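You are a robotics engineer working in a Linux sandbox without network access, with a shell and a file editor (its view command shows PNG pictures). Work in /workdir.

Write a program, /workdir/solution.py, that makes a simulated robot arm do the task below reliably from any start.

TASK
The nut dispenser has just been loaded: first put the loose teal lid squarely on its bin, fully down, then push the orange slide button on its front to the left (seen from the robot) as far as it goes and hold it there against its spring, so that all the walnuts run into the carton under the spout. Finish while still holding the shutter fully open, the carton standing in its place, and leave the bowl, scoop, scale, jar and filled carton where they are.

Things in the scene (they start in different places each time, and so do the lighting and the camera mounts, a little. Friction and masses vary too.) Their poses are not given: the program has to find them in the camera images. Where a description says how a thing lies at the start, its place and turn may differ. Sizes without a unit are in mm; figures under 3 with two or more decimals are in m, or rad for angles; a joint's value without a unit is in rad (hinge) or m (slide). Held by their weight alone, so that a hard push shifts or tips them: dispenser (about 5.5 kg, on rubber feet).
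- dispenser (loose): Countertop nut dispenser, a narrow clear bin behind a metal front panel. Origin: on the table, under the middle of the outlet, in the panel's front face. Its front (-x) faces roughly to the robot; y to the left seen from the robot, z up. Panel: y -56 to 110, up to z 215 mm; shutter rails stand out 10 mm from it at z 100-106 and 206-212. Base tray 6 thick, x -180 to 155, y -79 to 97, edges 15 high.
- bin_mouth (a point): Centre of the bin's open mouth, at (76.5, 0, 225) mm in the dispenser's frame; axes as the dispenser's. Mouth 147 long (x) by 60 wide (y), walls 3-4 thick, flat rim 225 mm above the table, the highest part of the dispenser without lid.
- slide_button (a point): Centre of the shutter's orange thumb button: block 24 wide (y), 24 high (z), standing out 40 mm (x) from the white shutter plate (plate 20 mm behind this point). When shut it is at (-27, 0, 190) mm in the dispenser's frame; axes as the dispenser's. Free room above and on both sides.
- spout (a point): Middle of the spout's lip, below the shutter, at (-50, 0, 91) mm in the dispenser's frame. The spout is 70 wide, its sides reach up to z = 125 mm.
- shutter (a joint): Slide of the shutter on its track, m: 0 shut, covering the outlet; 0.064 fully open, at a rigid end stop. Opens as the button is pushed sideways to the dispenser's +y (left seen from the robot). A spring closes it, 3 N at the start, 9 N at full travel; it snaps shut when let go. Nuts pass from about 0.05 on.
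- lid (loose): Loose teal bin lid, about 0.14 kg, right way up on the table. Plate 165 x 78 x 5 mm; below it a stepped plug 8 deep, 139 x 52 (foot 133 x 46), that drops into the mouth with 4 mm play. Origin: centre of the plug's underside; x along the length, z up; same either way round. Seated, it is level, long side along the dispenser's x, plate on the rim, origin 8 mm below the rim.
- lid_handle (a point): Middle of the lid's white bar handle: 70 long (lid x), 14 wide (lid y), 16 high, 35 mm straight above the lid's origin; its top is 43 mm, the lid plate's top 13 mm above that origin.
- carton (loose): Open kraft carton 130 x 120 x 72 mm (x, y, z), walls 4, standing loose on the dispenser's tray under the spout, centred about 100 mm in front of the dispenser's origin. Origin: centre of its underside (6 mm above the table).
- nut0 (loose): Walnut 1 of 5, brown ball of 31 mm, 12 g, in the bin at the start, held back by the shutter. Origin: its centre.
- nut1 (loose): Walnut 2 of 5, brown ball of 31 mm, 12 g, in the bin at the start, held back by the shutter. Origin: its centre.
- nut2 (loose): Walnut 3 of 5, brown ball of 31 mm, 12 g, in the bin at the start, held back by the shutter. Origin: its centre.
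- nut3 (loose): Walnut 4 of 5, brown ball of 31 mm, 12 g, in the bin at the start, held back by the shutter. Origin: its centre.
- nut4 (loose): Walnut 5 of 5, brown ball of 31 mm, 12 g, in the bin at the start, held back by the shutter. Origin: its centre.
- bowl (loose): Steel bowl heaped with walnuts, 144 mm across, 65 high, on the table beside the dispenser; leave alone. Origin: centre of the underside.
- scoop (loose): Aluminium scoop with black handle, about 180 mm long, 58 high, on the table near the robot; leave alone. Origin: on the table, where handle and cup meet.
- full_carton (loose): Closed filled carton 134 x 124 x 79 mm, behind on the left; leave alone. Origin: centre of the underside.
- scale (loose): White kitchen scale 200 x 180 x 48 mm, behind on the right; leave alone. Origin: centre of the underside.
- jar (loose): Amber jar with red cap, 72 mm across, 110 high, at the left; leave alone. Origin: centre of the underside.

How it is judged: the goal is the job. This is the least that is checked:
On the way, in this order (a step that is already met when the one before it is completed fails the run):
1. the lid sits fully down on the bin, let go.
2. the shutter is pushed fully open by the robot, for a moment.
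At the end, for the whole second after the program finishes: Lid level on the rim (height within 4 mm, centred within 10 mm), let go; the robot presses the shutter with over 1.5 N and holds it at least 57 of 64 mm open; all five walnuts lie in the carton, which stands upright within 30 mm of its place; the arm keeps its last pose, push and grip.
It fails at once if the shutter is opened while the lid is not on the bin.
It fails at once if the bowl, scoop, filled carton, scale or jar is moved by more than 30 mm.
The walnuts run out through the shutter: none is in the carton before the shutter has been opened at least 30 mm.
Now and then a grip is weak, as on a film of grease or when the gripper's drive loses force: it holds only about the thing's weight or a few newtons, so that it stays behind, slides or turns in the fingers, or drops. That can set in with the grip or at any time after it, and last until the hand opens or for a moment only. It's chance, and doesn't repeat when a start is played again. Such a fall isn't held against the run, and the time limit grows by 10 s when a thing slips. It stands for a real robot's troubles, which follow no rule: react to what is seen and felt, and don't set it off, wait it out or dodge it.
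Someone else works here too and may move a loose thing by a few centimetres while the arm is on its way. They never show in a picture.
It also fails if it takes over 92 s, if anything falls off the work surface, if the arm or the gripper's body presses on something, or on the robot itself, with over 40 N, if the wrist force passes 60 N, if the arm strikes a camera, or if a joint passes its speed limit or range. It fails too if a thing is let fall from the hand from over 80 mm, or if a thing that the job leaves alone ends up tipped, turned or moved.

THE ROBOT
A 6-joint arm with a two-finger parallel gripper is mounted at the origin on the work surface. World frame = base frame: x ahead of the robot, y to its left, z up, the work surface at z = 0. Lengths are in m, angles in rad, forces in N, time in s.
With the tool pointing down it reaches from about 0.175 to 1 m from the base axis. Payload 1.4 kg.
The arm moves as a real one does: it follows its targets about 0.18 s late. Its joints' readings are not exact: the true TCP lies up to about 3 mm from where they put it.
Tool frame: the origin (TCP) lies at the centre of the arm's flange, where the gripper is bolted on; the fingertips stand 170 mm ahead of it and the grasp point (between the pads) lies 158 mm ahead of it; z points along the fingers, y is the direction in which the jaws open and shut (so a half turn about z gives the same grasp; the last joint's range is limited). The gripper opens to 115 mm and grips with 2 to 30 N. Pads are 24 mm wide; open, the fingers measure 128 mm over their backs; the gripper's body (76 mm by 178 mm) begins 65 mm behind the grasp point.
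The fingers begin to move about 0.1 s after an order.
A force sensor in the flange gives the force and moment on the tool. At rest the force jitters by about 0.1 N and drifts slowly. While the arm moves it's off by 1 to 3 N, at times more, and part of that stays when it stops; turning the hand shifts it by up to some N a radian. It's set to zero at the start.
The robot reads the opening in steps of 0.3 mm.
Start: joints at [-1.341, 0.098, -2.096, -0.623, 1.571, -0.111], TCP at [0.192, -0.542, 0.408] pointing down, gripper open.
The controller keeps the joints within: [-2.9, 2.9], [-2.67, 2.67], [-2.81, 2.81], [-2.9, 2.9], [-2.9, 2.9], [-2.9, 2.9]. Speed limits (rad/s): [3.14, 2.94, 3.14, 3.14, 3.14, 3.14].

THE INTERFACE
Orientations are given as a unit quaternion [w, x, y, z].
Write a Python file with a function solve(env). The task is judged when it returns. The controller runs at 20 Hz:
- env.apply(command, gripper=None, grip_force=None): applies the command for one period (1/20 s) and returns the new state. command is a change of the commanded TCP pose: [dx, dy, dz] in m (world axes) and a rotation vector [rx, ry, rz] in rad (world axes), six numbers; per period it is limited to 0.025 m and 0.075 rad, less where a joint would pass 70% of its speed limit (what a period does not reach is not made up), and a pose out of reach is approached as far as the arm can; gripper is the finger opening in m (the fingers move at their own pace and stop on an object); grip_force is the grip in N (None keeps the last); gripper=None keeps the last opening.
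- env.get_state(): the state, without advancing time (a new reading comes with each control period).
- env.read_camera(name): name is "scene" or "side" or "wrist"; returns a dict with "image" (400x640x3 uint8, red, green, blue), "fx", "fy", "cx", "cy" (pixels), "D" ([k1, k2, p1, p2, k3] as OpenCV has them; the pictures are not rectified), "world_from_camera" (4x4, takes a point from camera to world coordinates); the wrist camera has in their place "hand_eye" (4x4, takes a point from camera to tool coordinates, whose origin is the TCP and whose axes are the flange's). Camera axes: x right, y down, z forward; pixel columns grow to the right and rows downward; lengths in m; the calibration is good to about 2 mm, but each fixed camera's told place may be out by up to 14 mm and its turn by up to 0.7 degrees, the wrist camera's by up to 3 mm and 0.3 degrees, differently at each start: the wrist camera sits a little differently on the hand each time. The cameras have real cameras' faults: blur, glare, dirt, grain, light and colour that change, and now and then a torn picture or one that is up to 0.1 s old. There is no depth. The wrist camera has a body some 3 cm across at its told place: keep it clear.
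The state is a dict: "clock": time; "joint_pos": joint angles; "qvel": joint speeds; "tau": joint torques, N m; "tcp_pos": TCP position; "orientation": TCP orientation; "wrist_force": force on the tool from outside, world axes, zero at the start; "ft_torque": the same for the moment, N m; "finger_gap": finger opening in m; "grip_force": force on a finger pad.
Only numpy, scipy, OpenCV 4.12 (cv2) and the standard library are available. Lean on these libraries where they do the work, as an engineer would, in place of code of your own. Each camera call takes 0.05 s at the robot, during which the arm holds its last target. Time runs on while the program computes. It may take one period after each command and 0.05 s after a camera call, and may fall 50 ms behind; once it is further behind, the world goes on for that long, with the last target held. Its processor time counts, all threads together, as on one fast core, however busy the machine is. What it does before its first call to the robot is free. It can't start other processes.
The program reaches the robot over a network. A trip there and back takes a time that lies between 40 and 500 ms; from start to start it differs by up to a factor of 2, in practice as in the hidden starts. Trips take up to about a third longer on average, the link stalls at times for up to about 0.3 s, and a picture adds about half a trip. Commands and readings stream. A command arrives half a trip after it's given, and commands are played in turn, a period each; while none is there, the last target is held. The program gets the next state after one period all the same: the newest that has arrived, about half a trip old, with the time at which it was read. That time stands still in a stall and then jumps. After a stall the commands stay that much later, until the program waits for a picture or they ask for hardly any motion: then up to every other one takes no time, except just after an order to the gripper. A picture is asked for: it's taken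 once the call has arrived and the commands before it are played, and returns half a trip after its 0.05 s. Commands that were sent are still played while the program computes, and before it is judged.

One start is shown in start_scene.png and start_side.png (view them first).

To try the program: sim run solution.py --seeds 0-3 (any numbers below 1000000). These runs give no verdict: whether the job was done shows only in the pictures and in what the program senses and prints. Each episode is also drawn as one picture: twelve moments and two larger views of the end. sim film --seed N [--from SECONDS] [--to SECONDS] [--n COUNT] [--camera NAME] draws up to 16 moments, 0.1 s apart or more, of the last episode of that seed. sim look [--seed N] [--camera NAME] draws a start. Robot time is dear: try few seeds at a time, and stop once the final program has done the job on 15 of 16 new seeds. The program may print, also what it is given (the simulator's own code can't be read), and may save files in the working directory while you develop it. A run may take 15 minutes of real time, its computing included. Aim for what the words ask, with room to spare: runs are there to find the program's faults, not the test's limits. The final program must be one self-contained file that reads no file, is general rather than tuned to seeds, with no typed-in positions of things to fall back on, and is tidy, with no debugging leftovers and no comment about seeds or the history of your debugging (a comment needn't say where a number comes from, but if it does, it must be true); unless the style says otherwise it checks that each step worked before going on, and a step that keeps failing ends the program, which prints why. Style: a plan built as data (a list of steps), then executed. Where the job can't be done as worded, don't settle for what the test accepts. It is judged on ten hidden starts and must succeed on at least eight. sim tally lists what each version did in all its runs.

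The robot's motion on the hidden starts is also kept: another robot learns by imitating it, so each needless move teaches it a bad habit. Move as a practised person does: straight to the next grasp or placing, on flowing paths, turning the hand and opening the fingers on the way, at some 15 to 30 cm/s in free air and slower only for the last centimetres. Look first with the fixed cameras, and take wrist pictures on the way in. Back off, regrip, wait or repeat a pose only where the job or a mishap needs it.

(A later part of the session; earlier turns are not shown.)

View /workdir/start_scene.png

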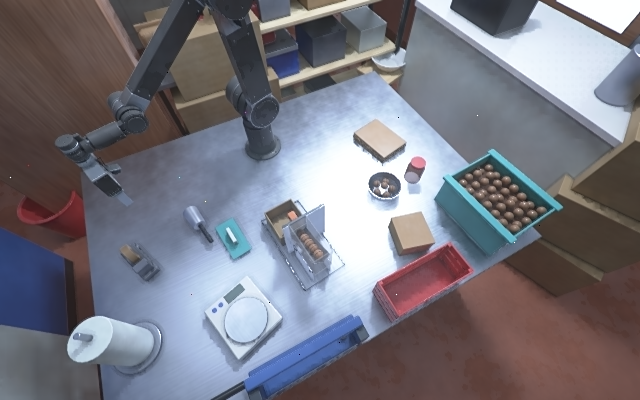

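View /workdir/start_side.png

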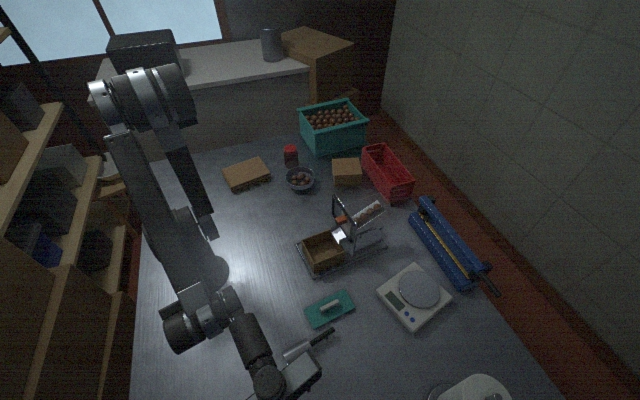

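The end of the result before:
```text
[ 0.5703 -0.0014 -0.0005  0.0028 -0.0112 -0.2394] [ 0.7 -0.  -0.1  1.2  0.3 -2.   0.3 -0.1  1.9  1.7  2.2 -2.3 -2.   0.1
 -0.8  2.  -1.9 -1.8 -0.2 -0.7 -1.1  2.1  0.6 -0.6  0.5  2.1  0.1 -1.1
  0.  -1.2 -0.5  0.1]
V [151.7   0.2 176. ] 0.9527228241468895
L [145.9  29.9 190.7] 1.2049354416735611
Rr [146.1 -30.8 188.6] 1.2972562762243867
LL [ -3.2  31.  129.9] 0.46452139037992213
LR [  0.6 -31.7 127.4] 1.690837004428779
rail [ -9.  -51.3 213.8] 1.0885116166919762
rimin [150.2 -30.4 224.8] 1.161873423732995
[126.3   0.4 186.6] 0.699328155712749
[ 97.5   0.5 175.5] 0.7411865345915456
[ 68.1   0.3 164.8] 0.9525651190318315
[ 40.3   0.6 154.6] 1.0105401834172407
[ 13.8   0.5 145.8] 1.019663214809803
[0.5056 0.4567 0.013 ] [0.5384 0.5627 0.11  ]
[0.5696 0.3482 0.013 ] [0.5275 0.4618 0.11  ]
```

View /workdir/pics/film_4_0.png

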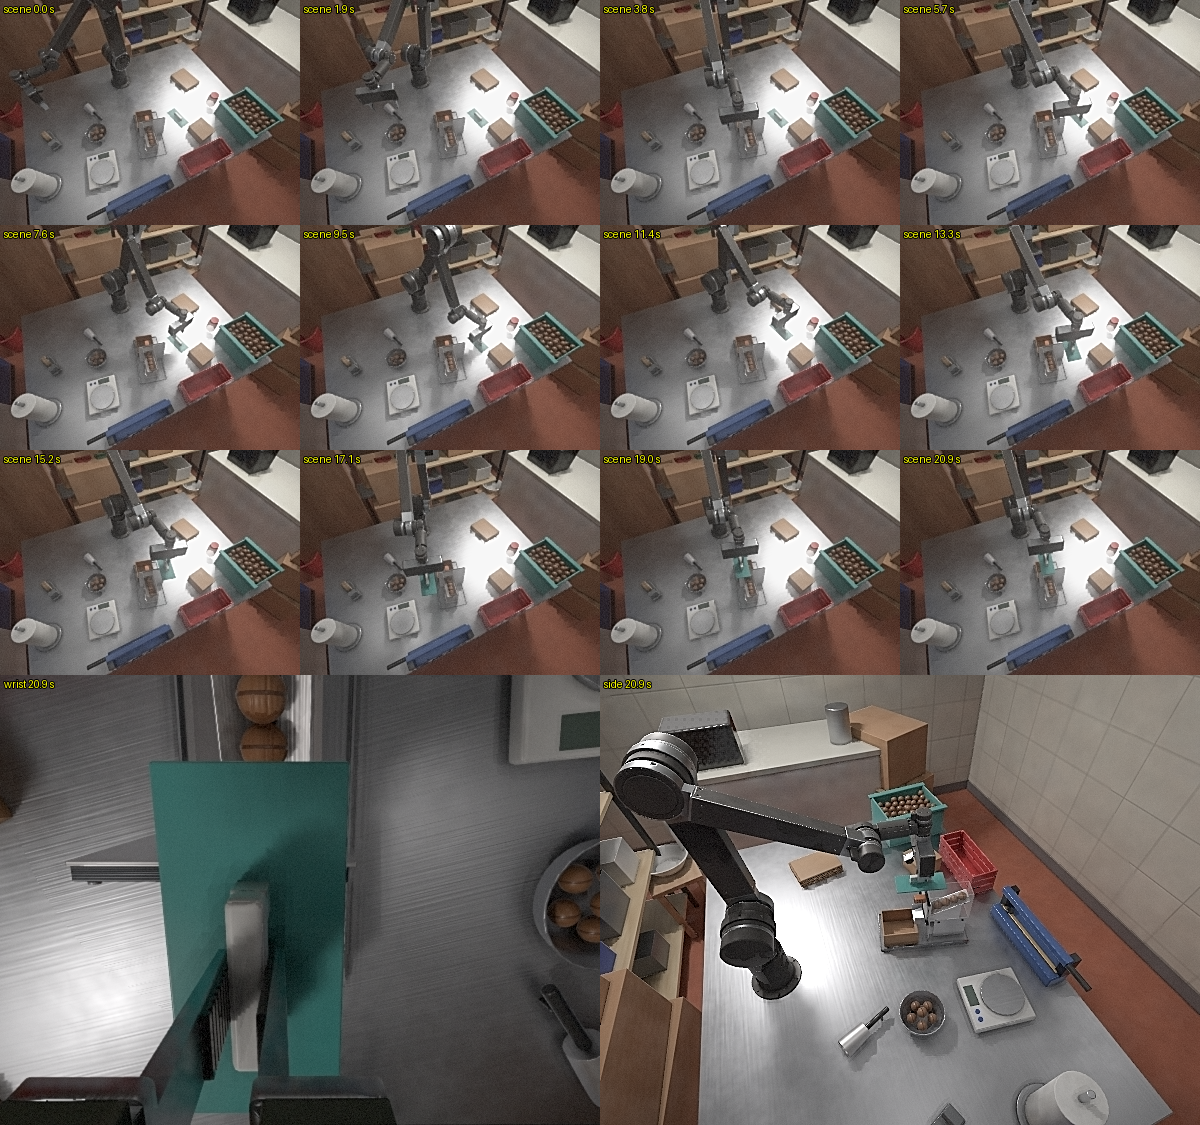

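```bash
cd /workdir; cat > solution.py <<'E'
"""Put the lid on the nut dispenser, then push its shutter open and hold it there.

The fixed cameras give rough poses; the wrist camera refines them by fitting edge
models. The job itself is the list PLAN at the end of the file. Poses are 4x4
matrices; units are m, rad, N and s unless a value is multiplied by MM.
"""
from collections import Counter, namedtuple
from functools import cached_property
from itertools import product

import cv2
import numpy as np
from numpy.linalg import inv, norm
from scipy import ndimage
from scipy.interpolate import BPoly
from scipy.optimize import least_squares
from scipy.spatial.transform import Rotation, Slerp

cv2.setNumThreads(1)

MM = 1e-3
PERIOD = 0.05
GRASP_AHEAD = 0.158     # grasp point ahead of the flange
PLATE_TOP = 0.013       # in the lid's frame
PLATE_SIZE = np.array([0.165, 0.078])
HANDLE_WIDTH = 0.014
NUT_RADIUS = 0.0155
NUTS = np.linspace([11.5, 0, 142], [126.3, 0, 187], 5) * MM  # the row in the bin's trough
UP = np.array([0.0, 0.0, 1.0])


# ---------------------------------------------------------------- geometry

def pose(x=0.0, y=0.0, z=0.0, rx=0.0, ry=0.0, rz=0.0):
    matrix = np.eye(4)
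    matrix[:3, :3] = Rotation.from_rotvec([rx, ry, rz]).as_matrix()
    matrix[:3, 3] = x, y, z
    return matrix


def transform(frame, points):
    return points @ frame[:3, :3].T + frame[:3, 3]


def unit(vectors):
    return vectors / np.maximum(norm(vectors, axis=-1, keepdims=True), 1e-12)


def yaw_of(frame):
    return np.arctan2(frame[1, 0], frame[0, 0])


def tilt_of(frame):
    return np.arccos(np.clip(frame[2, 2], -1, 1))


def grid(*axes):
    return np.stack(np.meshgrid(*axes, indexing="ij"), -1)


def facing(lid, frame):
    """Of the lid's two equivalent poses, the one whose x axis is nearer the frame's."""
    return lid if lid[:3, 0] @ frame[:3, 0] >= 0 else lid @ pose(rz=np.pi)


HAND_DOWN = pose(rx=np.pi)
SEAT = pose(0.0765, 0, 0.217)  # the seated lid in the dispenser's frame
PLATE_CORNERS = np.array([[*(PLATE_SIZE / 2 * side), PLATE_TOP]
                          for side in ((1, 1), (-1, 1), (-1, -1), (1, -1))])


# ---------------------------------------------------------------- pictures

class Picture:
    """A camera picture with its calibration and colour maps."""

    def __init__(self, shot, flange=None, gap=None):
        self.K = np.array([[shot["fx"], 0, shot["cx"]], [0, shot["fy"], shot["cy"]], [0, 0, 1]])
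        self.D = np.asarray(shot["D"], float)
        self.rgb = self._white_balanced(shot["image"])
        self.free = np.zeros(self.rgb.shape[:2], np.uint8)  # pixels that show the scene
        self.free[3:-3, 3:-3] = 1
        if flange is None:
            self.camera = np.asarray(shot["world_from_camera"])
        else:
            self.camera = flange @ shot["hand_eye"]
            self._hide_fingers(flange, gap)

    @staticmethod
    def _white_balanced(image):
        rgb = cv2.GaussianBlur(image.astype(np.float32), (0, 0), 0.8)
        pixels = rgb[100:340:4, 60:580:4].reshape(-1, 3) + 1
        high, low = pixels.max(1), pixels.min(1)
        greys = pixels[(high < 245) & (low > 0.72 * high)]
        if len(greys) < 50:
            return rgb
        balanced = rgb / np.median(greys / greys.mean(1, keepdims=True), axis=0)
        balanced[cv2.inRange(rgb, (246,) * 3, (256,) * 3) > 0] = 255
        return balanced

    def _hide_fingers(self, flange, gap):
        finger = [(-2, 172), (9, 172), (-2, 90), (24, 90)]
        carriage = [(-9, 92), (34, 92), (-9, 60), (34, 60)]
        for side, section in product((-1, 1), (finger, carriage)):
            self.hide(transform(flange, np.array(
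                [(x, side * (gap / 2 + y * MM), z * MM) for x in (-0.015, 0.015) for y, z in section])))

    def hide(self, corners):
        """Rule out the pixels covered by a convex body."""
        cv2.fillConvexPoly(self.free, cv2.convexHull(self.project(corners).astype(np.int32)), 0)

    @cached_property
    def _chroma(self):
        red, green, blue = cv2.split(cv2.log(self.rgb + 12))
        return red - green, green - blue

    @cached_property
    def teal(self):
        red_green, green_blue = self._chroma
        return cv2.GaussianBlur(-red_green - np.maximum(0, -green_blue - 0.05) * 2, (0, 0), 0.8)

    @cached_property
    def brown(self):
        """How brown or orange each pixel is, from 0 to 1."""
        red_green, green_blue = self._chroma
        warmth = np.maximum(np.minimum(red_green, 2 * green_blue) - 0.02, 0)
        return cv2.GaussianBlur(warmth / (warmth + 0.12), (0, 0), 1.0)

    def project(self, points):
        local = transform(inv(self.camera), points)
        depth = np.maximum(local[..., 2], 1e-3)
        x, y = local[..., 0] / depth, local[..., 1] / depth
        r2 = np.minimum(x * x + y * y, 2.0)
        gain = 1 + r2 * (self.D[0] + r2 * (self.D[1] + r2 * self.D[4]))
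        return np.stack([x * gain * self.K[0, 0] + self.K[0, 2], y * gain * self.K[1, 1] + self.K[1, 2]], -1)

    def on_plane(self, pixels, height):
        """Where the pixels' rays meet a horizontal plane."""
        flat = cv2.undistortPoints(pixels.reshape(-1, 1, 2).astype(float), self.K, self.D)[:, 0]
        rays = np.c_[flat, np.ones(len(flat))] @ self.camera[:3, :3].T
        return self.camera[:3, 3] + rays * (height - self.camera[2, 3]) / np.minimum(rays[:, 2:], -1e-3)


def lookup(image, pixels):
    """Values of a one-channel image at the nearest pixels."""
    columns = np.clip(pixels[..., 0] + 0.5, 0, image.shape[1] - 1).astype(int)
    rows = np.clip(pixels[..., 1] + 0.5, 0, image.shape[0] - 1).astype(int)
    return image[rows, columns]


# ---------------------------------------------------------------- edge fitting

# An edge sample is a row: point, tangent, direction to the inside, and the mix of
# red, green and blue that is higher inside. ANY stands for a step of either sign.
ANY, BRIGHT, BROWN, TEAL = (0, 0, 0), (0.5, 0.5, 0.5), (1, 0, -1), (-1, 0.7, 0.3)
Fit = namedtuple("Fit", "pose score")


def straight_edge(start, end, colour=ANY, inside=(0, 0, 0), spacing=8):
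    """Samples along an edge that is given in mm."""
    start, end = np.array(start, float), np.array(end, float)
    count = max(2, round(norm(end - start) / spacing))
    return [np.r_[(start + (end - start) * (i + 0.5) / count) * MM, unit(end - start), inside, colour]
            for i in range(count)]


def lid_edges():
    rows = []
    corners = PLATE_CORNERS / MM
    for start, end in zip(corners, np.roll(corners, 1, 0)):
        rows += straight_edge(start, end, TEAL, unit(-(start + end) * (1, 1, 0)), 6)
    for side in (-1, 1):
        rows += straight_edge((-30, 7 * side, 42), (30, 7 * side, 42), TEAL, (0, side, 0), 12)
    return np.array(rows)


def front_edges():
    """The dispenser's panel, upper rail and button."""
    rows = straight_edge((-10, -48, 212), (-10, 106, 212))
    rows += straight_edge((-47, -10, 202), (-47, 10, 202), spacing=4)
    for y, inner in ((-56, -36), (110, 36)):
        rows += straight_edge((3, y, 215), (3, inner, 215))
        rows += straight_edge((0, y, 215), (0, inner, 215))
        rows += straight_edge((3, y, 60), (3, y, 212), spacing=12)
    for y in (-12, 12):
        rows += straight_edge((-45, y, 202), (-20, y, 202), spacing=4)
    return np.array(rows)


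def bin_edges():
    """The bin's rim, which shows as a bright band, and the sides of its trough."""
    rows = straight_edge((150, -28, 225), (150, 28, 225), BRIGHT, (1, 0, 0), 6)
    rows += straight_edge((154, -30, 225), (154, 30, 225), BRIGHT, (-1, 0, 0), 6)
    for side in (-1, 1):
        rows += straight_edge((8, 30 * side, 225), (148, 30 * side, 225), BRIGHT, (0, side, 0), 10)
        rows += straight_edge((8, 33 * side, 225), (148, 33 * side, 225), BRIGHT, (0, -side, 0), 10)
        rows += straight_edge((10, 30 * side, 133), (143, 30 * side, 188), spacing=12)
    return np.array(rows)


def nut_edges(eye):
    """The walnuts' outlines as seen from a point in the dispenser's frame."""
    rows = []
    for index, centre in enumerate(NUTS):
        sight = unit(centre - eye)
        across = unit(np.cross(sight, NUTS[-1] - NUTS[0]))
        along = np.cross(across, sight)
        first = 10 if index == len(NUTS) - 1 else 70
        for side, angle in product((-1, 1), np.radians(np.arange(first, 131, 20))):
            out = np.cos(angle) * along + side * np.sin(angle) * across
            rows.append(np.r_[centre + NUT_RADIUS * out, np.cross(sight, out), -out, BROWN])
    return np.array(rows)


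LID_EDGES, FRONT_EDGES, BIN_EDGES = lid_edges(), front_edges(), bin_edges()


def edge_profiles(picture, frame, edges, pivot, reach):
    """Edge strength (0 to 1) across each visible sample, out to `reach` pixels either way,
    and the samples' motion in pixels for a small shift and turn about the pivot."""
    points = transform(frame, edges[:, :3])
    seen = lookup(picture.free, picture.project(points)) > 0
    if seen.sum() < 12:
        return None
    points, edges = points[seen], edges[seen]
    pixels = picture.project(points)
    slopes = (picture.project(points[:, None] + 1e-4 * frame[:3, :3].T) - pixels[:, None]) / 1e-4
    tangents = unit(np.einsum("ni,nij->nj", edges[:, 3:6], slopes))
    normals = tangents[:, ::-1] * (1, -1)
    normals[np.einsum("ni,nij,nj->n", edges[:, 6:9], slopes, normals) < 0] *= -1
    shift = np.einsum("nij,nj->ni", slopes, normals)
    jacobian = np.c_[shift, np.cross(edges[:, :3] - pivot, shift)]

    lines = pixels[:, None] + np.arange(-reach - 1, reach + 2)[:, None] * normals[:, None]
    colours = np.mean([cv2.remap(picture.rgb, (lines + k * tangents[:, None]).astype(np.float32), None,
                                 cv2.INTER_LINEAR, borderMode=cv2.BORDER_REPLICATE) for k in (-3, -1, 1, 3)], 0)
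    steps = colours[:, 2:] - colours[:, :-2]
    signed = np.maximum(np.einsum("nkc,nc->nk", steps, edges[:, 9:]), 0)
    strength = np.where(edges[:, 9:].any(1)[:, None], signed, 0.5 * norm(steps, axis=2))
    strength *= lookup(picture.free, lines[:, 1:-1])
    return strength / (strength + 10), jacobian


def search_edges(picture, frame, edges, pivot, moves, reach):
    """The pose after the move, of those listed, that puts the model on the strongest edges."""
    profiles = edge_profiles(picture, frame, edges, pivot, reach)
    if profiles is None:
        return frame
    strength, jacobian = profiles
    strength = ndimage.gaussian_filter1d(strength, 1.0, axis=1)
    strength[:, [0, -1]] = 0
    columns = np.clip(moves @ jacobian.T + reach + 0.5, 0, 2 * reach).astype(int)
    best = moves[strength[np.arange(len(strength)), columns].sum(1).argmax()]
    return frame @ pose(*pivot) @ pose(*best) @ pose(*-pivot)


def fit_edges(picture, frame, edges, pivot, freedom, reaches):
    """Pull the model onto the nearest edges. `freedom` is the expected size of each of the
    six corrections; the score is the share of visible samples that end up on an edge."""
    freedom, total, score = np.array(freedom), np.zeros(6), 0.0
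    for reach in reaches:
        profiles = edge_profiles(picture, frame, edges, pivot, reach)
        if profiles is None:
            return Fit(frame, 0.0)
        strength, jacobian = profiles
        before, here, after = strength[:, :-2], strength[:, 1:-1], strength[:, 2:]
        offsets = np.arange(1 - reach, reach)
        peaks = here * ((here > before) & (here >= after)) * np.exp(-0.7 * (offsets / reach) ** 2)
        at = np.arange(len(peaks)), peaks.argmax(1)
        found = offsets[at[1]] + (after - before)[at] / (2 * np.maximum((2 * here - before - after)[at], 1e-6))
        weights = np.sqrt(peaks[at]) * (peaks[at] > 0.15)
        system = np.r_[jacobian * freedom * weights[:, None], np.eye(6)]
        wanted = np.r_[found * weights, -total]
        step = least_squares(lambda x: system @ x - wanted, np.zeros(6), lambda x: system.copy(),
                             loss="cauchy", f_scale=reach / 6, max_nfev=12).x
        total += step
        frame = frame @ pose(*pivot) @ pose(*step * freedom) @ pose(*-pivot)
        score = np.mean((peaks[at] > 0.25) & (abs(jacobian @ (step * freedom) - found) < 1.5))
    return Fit(frame, score)


def best_fit(fits):
    return max(fits, key=lambda fit: fit.score, default=Fit(None, 0.0))


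# ---------------------------------------------------------------- finding the dispenser

# Colour templates: groups of points, each with the weight its brownness counts by.
NUT_TEMPLATE = [
    (1.0, np.concatenate([NUTS + (0, y, 0) for y in (-0.007, 0.007)])),
    (-1.0, np.concatenate([NUTS + (0, y, 0) for y in (-0.03, 0.03)] + [[(0.16, 0, 0.2)] * 2])),
    (0.4, np.array([(-0.034, 0, 0.198)])),
    (-0.3, np.array([(0, -0.03, 0.2), (0, 0.07, 0.17)])),
]
CARTON_TEMPLATE = [
    (0.8, grid([-0.15, -0.115], [-0.042, 0.042], [0.07]).reshape(-1, 3)),
    (-0.8, np.array([(-0.2, -0.04, 0.06), (-0.2, 0.04, 0.06), (-0.13, -0.1, 0.01), (-0.13, 0.095, 0.075)])),
]
DISPENSER_PIVOT = np.array([0.05, 0, 0.2])
DISPENSER_FREEDOM = (0.005, 0.005, 0.002, 0.002, 0.002, 0.03)
DISPENSER_MOVES = grid(np.linspace(-0.012, 0.012, 17), np.linspace(-0.009, 0.009, 13), [-0.003, 0, 0.003],
                       [0], [0], np.linspace(-0.075, 0.075, 11)).reshape(-1, 6)


def template_scores(picture, template, places):
    """How well the template matches at each place (x, y, yaw) on the table."""
    x, y, yaw = (places[..., i, None] for i in range(3))
    cos, sin = np.cos(yaw), np.sin(yaw)
    brown, scores = picture.brown * picture.free, 0
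    for weight, points in template:
        px, py, pz = points.T
        world = np.stack(np.broadcast_arrays(x + cos * px - sin * py, y + sin * px + cos * py, pz), -1)
        scores = scores + weight * lookup(brown, picture.project(world.reshape(-1, 3))).reshape(-1, len(pz)).mean(1)
    return scores.reshape(places.shape[:-1])


def best_place(picture, template, around, shift, turn):
    steps = np.arange(-shift, shift + 1e-6, 0.004)
    places = around + grid(steps, steps, np.arange(-turn, turn + 1e-6, 0.04)).reshape(-1, 3)
    return places[np.argsort(template_scores(picture, template, places))[-6:]].mean(0)


def locate_dispenser(pictures):
    """Rough pose from the fixed cameras, searched over the table ahead of the robot."""
    template = NUT_TEMPLATE + CARTON_TEMPLATE
    places = grid(np.arange(0.3, 0.85, 0.018), np.arange(-0.45, 0.45, 0.018), np.linspace(-0.84, 0.84, 13))
    scores = [template_scores(picture, template, places) for picture in pictures]
    joint = np.mean([0.8 * ndimage.maximum_filter(s, (3, 3, 1)) + 0.2 * s for s in scores], 0)
    rough = places.reshape(-1, 3)[joint.argmax()]
    x, y, yaw = np.mean([best_place(picture, template, rough, 0.024, 0.16) for picture in pictures], 0)
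    return Fit(pose(x, y, rz=yaw), joint.max())


def fit_dispenser(picture, guess, edges):
    frame = search_edges(picture, guess, edges, DISPENSER_PIVOT, DISPENSER_MOVES, 36)
    return fit_edges(picture, frame, edges, DISPENSER_PIVOT, DISPENSER_FREEDOM, (5, 4, 4))


def measure_open_dispenser(picture, guess):
    """Exact pose of the dispenser, without its lid, from a wrist picture."""
    x, y, yaw = best_place(picture, NUT_TEMPLATE, np.r_[guess[:2, 3], yaw_of(guess)], 0.06, 0.24)
    starts = pose(x, y, rz=yaw), pose(x, y, rz=yaw_of(guess)), guess
    edges = np.r_[FRONT_EDGES, BIN_EDGES, nut_edges((inv(starts[0]) @ picture.camera)[:3, 3])]
    return best_fit(fit_dispenser(picture, start, edges) for start in starts)


# ---------------------------------------------------------------- finding the lid

LID_PIVOT = np.array([0, 0, 0.035])
LID_FLAT = (0.01, 0.01, 0.003, 0.003, 0.003, 0.1)
LID_LOOSE = (0.01, 0.01, 0.01, 0.1, 0.1, 0.1)
LID_HELD = (0.01, 0.003, 0.005, 0.005, 0.1, 0.01)
LID_FLAT_MOVES = grid(np.linspace(-0.03, 0.03, 31), np.linspace(-0.012, 0.012, 13), [0],
                      [0], [0], np.linspace(-0.12, 0.12, 9)).reshape(-1, 6)
LID_HELD_MOVES = grid(np.linspace(-0.016, 0.016, 17), [-0.002, 0, 0.002], np.linspace(-0.014, 0.006, 11),
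                      [0], np.linspace(-0.15, 0.15, 7), [0]).reshape(-1, 6)
PLATE_POINTS = grid([-0.06, -0.045, 0.045, 0.06], [-0.022, 0, 0.022], [PLATE_TOP]).reshape(-1, 3)


def teal_outlines(picture):
    """Convex outlines of the teal patches, each cut at a level that suits its own colour."""
    teal = picture.teal * picture.free
    for level in (0.04, 0.07, 0.12, 0.2, 0.32):
        mask = cv2.morphologyEx((teal > level).astype(np.uint8), cv2.MORPH_OPEN, np.ones((2, 2), np.uint8))
        for contour in cv2.findContours(mask, cv2.RETR_EXTERNAL, cv2.CHAIN_APPROX_SIMPLE)[0]:
            x, y, width, height = cv2.boundingRect(contour)
            if cv2.contourArea(contour) > 80 and 1.5 < teal[y:y + height, x:x + width].max() / level < 4:
                yield cv2.convexHull(contour)[:, 0]


def level_lid(picture, outline, height):
    """The level lid that fills an outline at this height, and the outline's misfit in size."""
    flat = picture.on_plane(outline, height + PLATE_TOP)[:, :2].astype(np.float32)
    centre, size, angle = cv2.minAreaRect(flat)
    yaw = np.radians(angle + (90 if size[1] > size[0] else 0))
    return pose(*centre, height, rz=yaw), abs(np.log(np.sort(size)[::-1] / PLATE_SIZE + 1e-6)).sum()


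def teal_share(picture, lid):
    return np.clip(lookup(picture.teal, picture.project(transform(lid, PLATE_POINTS))) / 0.12, 0, 1).mean()


def locate_lid(pictures, heights):
    """Rough pose: the teal patch in reach that has the lid's size and that the cameras agree on."""
    fits = []
    for picture in pictures:
        for outline, height in product(teal_outlines(picture), heights):
            lid, misfit = level_lid(picture, outline, height)
            if misfit < 0.8 and 0.18 < norm(lid[:2, 3]) < 0.92:
                fits.append(Fit(lid, sum(teal_share(other, lid) for other in pictures) - 2 * misfit))
    return best_fit(fits)


def tilted_lids(picture, outline):
    """The face-up poses that put the plate's corners on the corners of an outline."""
    if len(outline) < 4:
        return
    corners = cv2.approxPolyN(outline[:, None].astype(np.float32), 4).reshape(-1, 2).astype(float)
    for order, first in product((1, -1), (0, 1)):
        _, turns, shifts, errors = cv2.solvePnPGeneric(PLATE_CORNERS, np.roll(corners[::order], first, 0),
                                                       picture.K, picture.D, flags=cv2.SOLVEPNP_IPPE)
        for turn, shift, error in zip(turns, shifts, np.ravel(errors)):
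            lid = picture.camera @ pose(*shift.ravel(), *turn.ravel()) if error < 12 else None
            if lid is not None and tilt_of(lid) < 1.2:
                yield lid


def measure_lid(picture, guess):
    """Exact pose of the lying lid from a wrist picture: level at the guessed height,
    unless a tilted or raised lid fits clearly better."""
    outlines = [outline for outline in teal_outlines(picture) if cv2.contourArea(outline) > 2000]
    rough = [(*level_lid(picture, outline, guess[2, 3]), outline) for outline in outlines]
    rough = sorted((r for r in rough if norm(r[0][:2, 3] - guess[:2, 3]) < 0.15), key=lambda r: r[1])[:1]
    starts = [search_edges(picture, start, LID_EDGES, LID_PIVOT, LID_FLAT_MOVES, 60)
              for start in [guess] + [r[0] for r in rough]]
    level = best_fit(fit_edges(picture, start, LID_EDGES, LID_PIVOT, LID_FLAT, (8, 5)) for start in starts)
    if level.score > 0.85:
        return level
    starts = [level.pose] + [lid for r in rough for lid in tilted_lids(picture, r[2])]
    loose = best_fit(fit_edges(picture, start, LID_EDGES, LID_PIVOT, LID_LOOSE, (20, 10, 5)) for start in starts)
    return loose if loose.score > level.score + 0.12 else level


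def measure_held_lid(picture, guess):
    """Pose of the lid between the fingers, where it can slide and pitch."""
    fits = []
    for pitch in (0, -0.3, 0.3):
        start = guess @ pose(*LID_PIVOT) @ pose(ry=pitch) @ pose(*-LID_PIVOT)
        start = search_edges(picture, start, LID_EDGES, LID_PIVOT, LID_HELD_MOVES, 50)
        fits.append(fit_edges(picture, start, LID_EDGES, LID_PIVOT, LID_HELD, (8, 5)))
        if fits[-1].score > 0.75:
            break
    return best_fit(fits)
E
cat > viz.py <<'E'
import cv2,pickle,glob,time,numpy as np
from solution import *
import solution as S
np.set_printoptions(precision=4,suppress=True,linewidth=200)
def six(T): return np.r_[T[:3,3]*1e3,np.degrees(Rotation.from_matrix(T[:3,:3]).as_euler('xyz'))].round(1)
def flange(s):
    T=np.eye(4);T[:3,:3]=Rotation.from_quat(s['orientation'],scalar_first=True).as_matrix();T[:3,3]=s['tcp_pos'];return T
def wp(c,s): return Picture(c,flange(s),s['finger_gap'])
def draw(p,items,k=1):
    im=np.clip(p.rgb*(0.6+0.4*p.free[...,None]),0,255).astype('u1');im=cv2.resize(im,None,fx=k,fy=k)
    for T,E in items:
        if T is None: continue
        for u in (p.project(transform(T,E[:,:3]))+.5)*k-.5: cv2.circle(im,tuple(np.clip(u*16,-1e5,1e5).astype(int)),18,(0,0,255),-1,cv2.LINE_AA,4)
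    return im
def sheet(ims,n,f='v.png'):
    ims=ims+[ims[0]*0]*(-len(ims)%n);cv2.imwrite(f,np.vstack([np.hstack(ims[i:i+n]) for i in range(0,len(ims),n)])[...,::-1])
E
cat > t1.py <<'E'
from viz import *
O=[pickle.load(open(f,'rb')) for f in sorted(glob.glob('d/p0_*'))]
for o in O[::-1]:
    t=time.process_time();ps=[Picture(o[n][0]) for n in('scene','side')];d=locate_dispenser(ps);l=locate_lid(ps,[0]);print(six(d.pose),d.score,six(l.pose),l.score,time.process_time()-t)
log,P=pickle.load(open('d/p1.pkl','rb'));ims=[]
for n,c,s in P:
    t=time.process_time();p=wp(c,s);it=[]
    if n in('lid','open'): f=measure_lid(p,l.pose);print(n,six(f.pose),f.score);it.append((f.pose,LID_EDGES))
    if s['finger_gap']<.02:
        H=flange(s)@pose(z=.158);f=measure_held_lid(p,H@HAND_DOWN@pose(z=-.035));print(n,'held',six(inv(H@HAND_DOWN)@f.pose),f.score);it.append((f.pose,LID_EDGES));p.hide(transform(f.pose,PLATE_CORNERS*1.04))
    if n not in('lid','open','grip','up'):
        f=measure_open_dispenser(p,d.pose);print(n,'disp',six(f.pose@SEAT),f.score);it.append((f.pose,np.r_[FRONT_EDGES,BIN_EDGES,nut_edges((inv(f.pose)@p.camera)[:3,3])]))
    print('   t',time.process_time()-t)
    if n!='up':ims.append(draw(p,it))
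sheet(ims,3)
E
OMP_NUM_THREADS=1 python3 t1.py
```

View /workdir/v.png

```text
[530.3  74.7   0.    0.    0.   14.1] 1.001347 [512.5 456.    0.    0.    0.  148.8] 1.7372908219993024 0.236592574
[564.7  -7.3   0.    0.    0.  -13.9] 1.1783221 [537.1 263.7   0.    0.    0.   11.5] 1.911488350141696 0.26082956199999996
r disp [642.  -20.  218.2  -0.1   0.  -13.6] 0.6923076923076923
   t 0.19070081000000005
c disp [642.3 -20.  216.5  -0.    0.  -14. ] 0.6711711711711712
   t 0.1393013380000001
l disp [643.  -20.5 216.9   0.3   0.  -13.9] 0.7640449438202247
   t 0.11220259999999982
lid [532.6 261.3   0.1  -0.    0.1  12.2] 0.967391304347826
   t 0.026573965000000088
open [531.9 259.7  -0.8   0.    0.7  12.3] 0.9855072463768116
   t 0.02328142699999991
grip held [ -1.3  -0.6 -37.8   0.    0.1   0.1] 1.0
   t 0.011250760000000026
up held [ -1.5  -0.4 -37.7   0.    0.1  -0. ] 1.0
   t 0.010984537000000127
(0.0765, 0.12) held [ -1.5  -0.5 -37.5   0.   -0.1   0. ] 1.0
(0.0765, 0.12) disp [643.3 -20.7 216.4   0.3  -0.  -14.1] 0.6965174129353234
   t 0.10782529799999985
(0.03, 0.11) held [ -1.5  -0.5 -37.4   0.    0.1   0.1] 1.0
(0.03, 0.11) disp [642.1 -20.3 214.4   0.1   0.  -14. ] 0.6201117318435754
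   t 0.13283324900000015
(0.0765, 0) held [ -1.5  -0.5 -37.3   0.    0.1  -0.1] 1.0
(0.0765, 0) disp [640.8 -19.9 214.8   0.   -0.  -13.8] 0.9473684210526315
   t 0.09656756200000016
(0.0765, -0.12) held [ -1.4  -0.4 -37.3   0.1  -0.1  -0.1] 1.0
(0.0765, -0.12) disp [641.4 -19.  215.4  -0.    0.7 -13.4] 0.5586592178770949
   t 0.09698912299999995
(0.03, -0.11) held [ -1.4  -0.4 -37.4   0.    0.   -0. ] 1.0
(0.03, -0.11) disp [642.3 -21.  219.8  -0.    0.  -13.2] 0.6379310344827587
   t 0.09229479599999979
(-0.02, 0) held [ -1.4  -0.5 -37.6   0.   -0.2  -0. ] 1.0
(-0.02, 0) disp [641.8 -19.5 217.9  -0.    0.  -13.8] 0.7794117647058824
   t 0.059977833999999675
```

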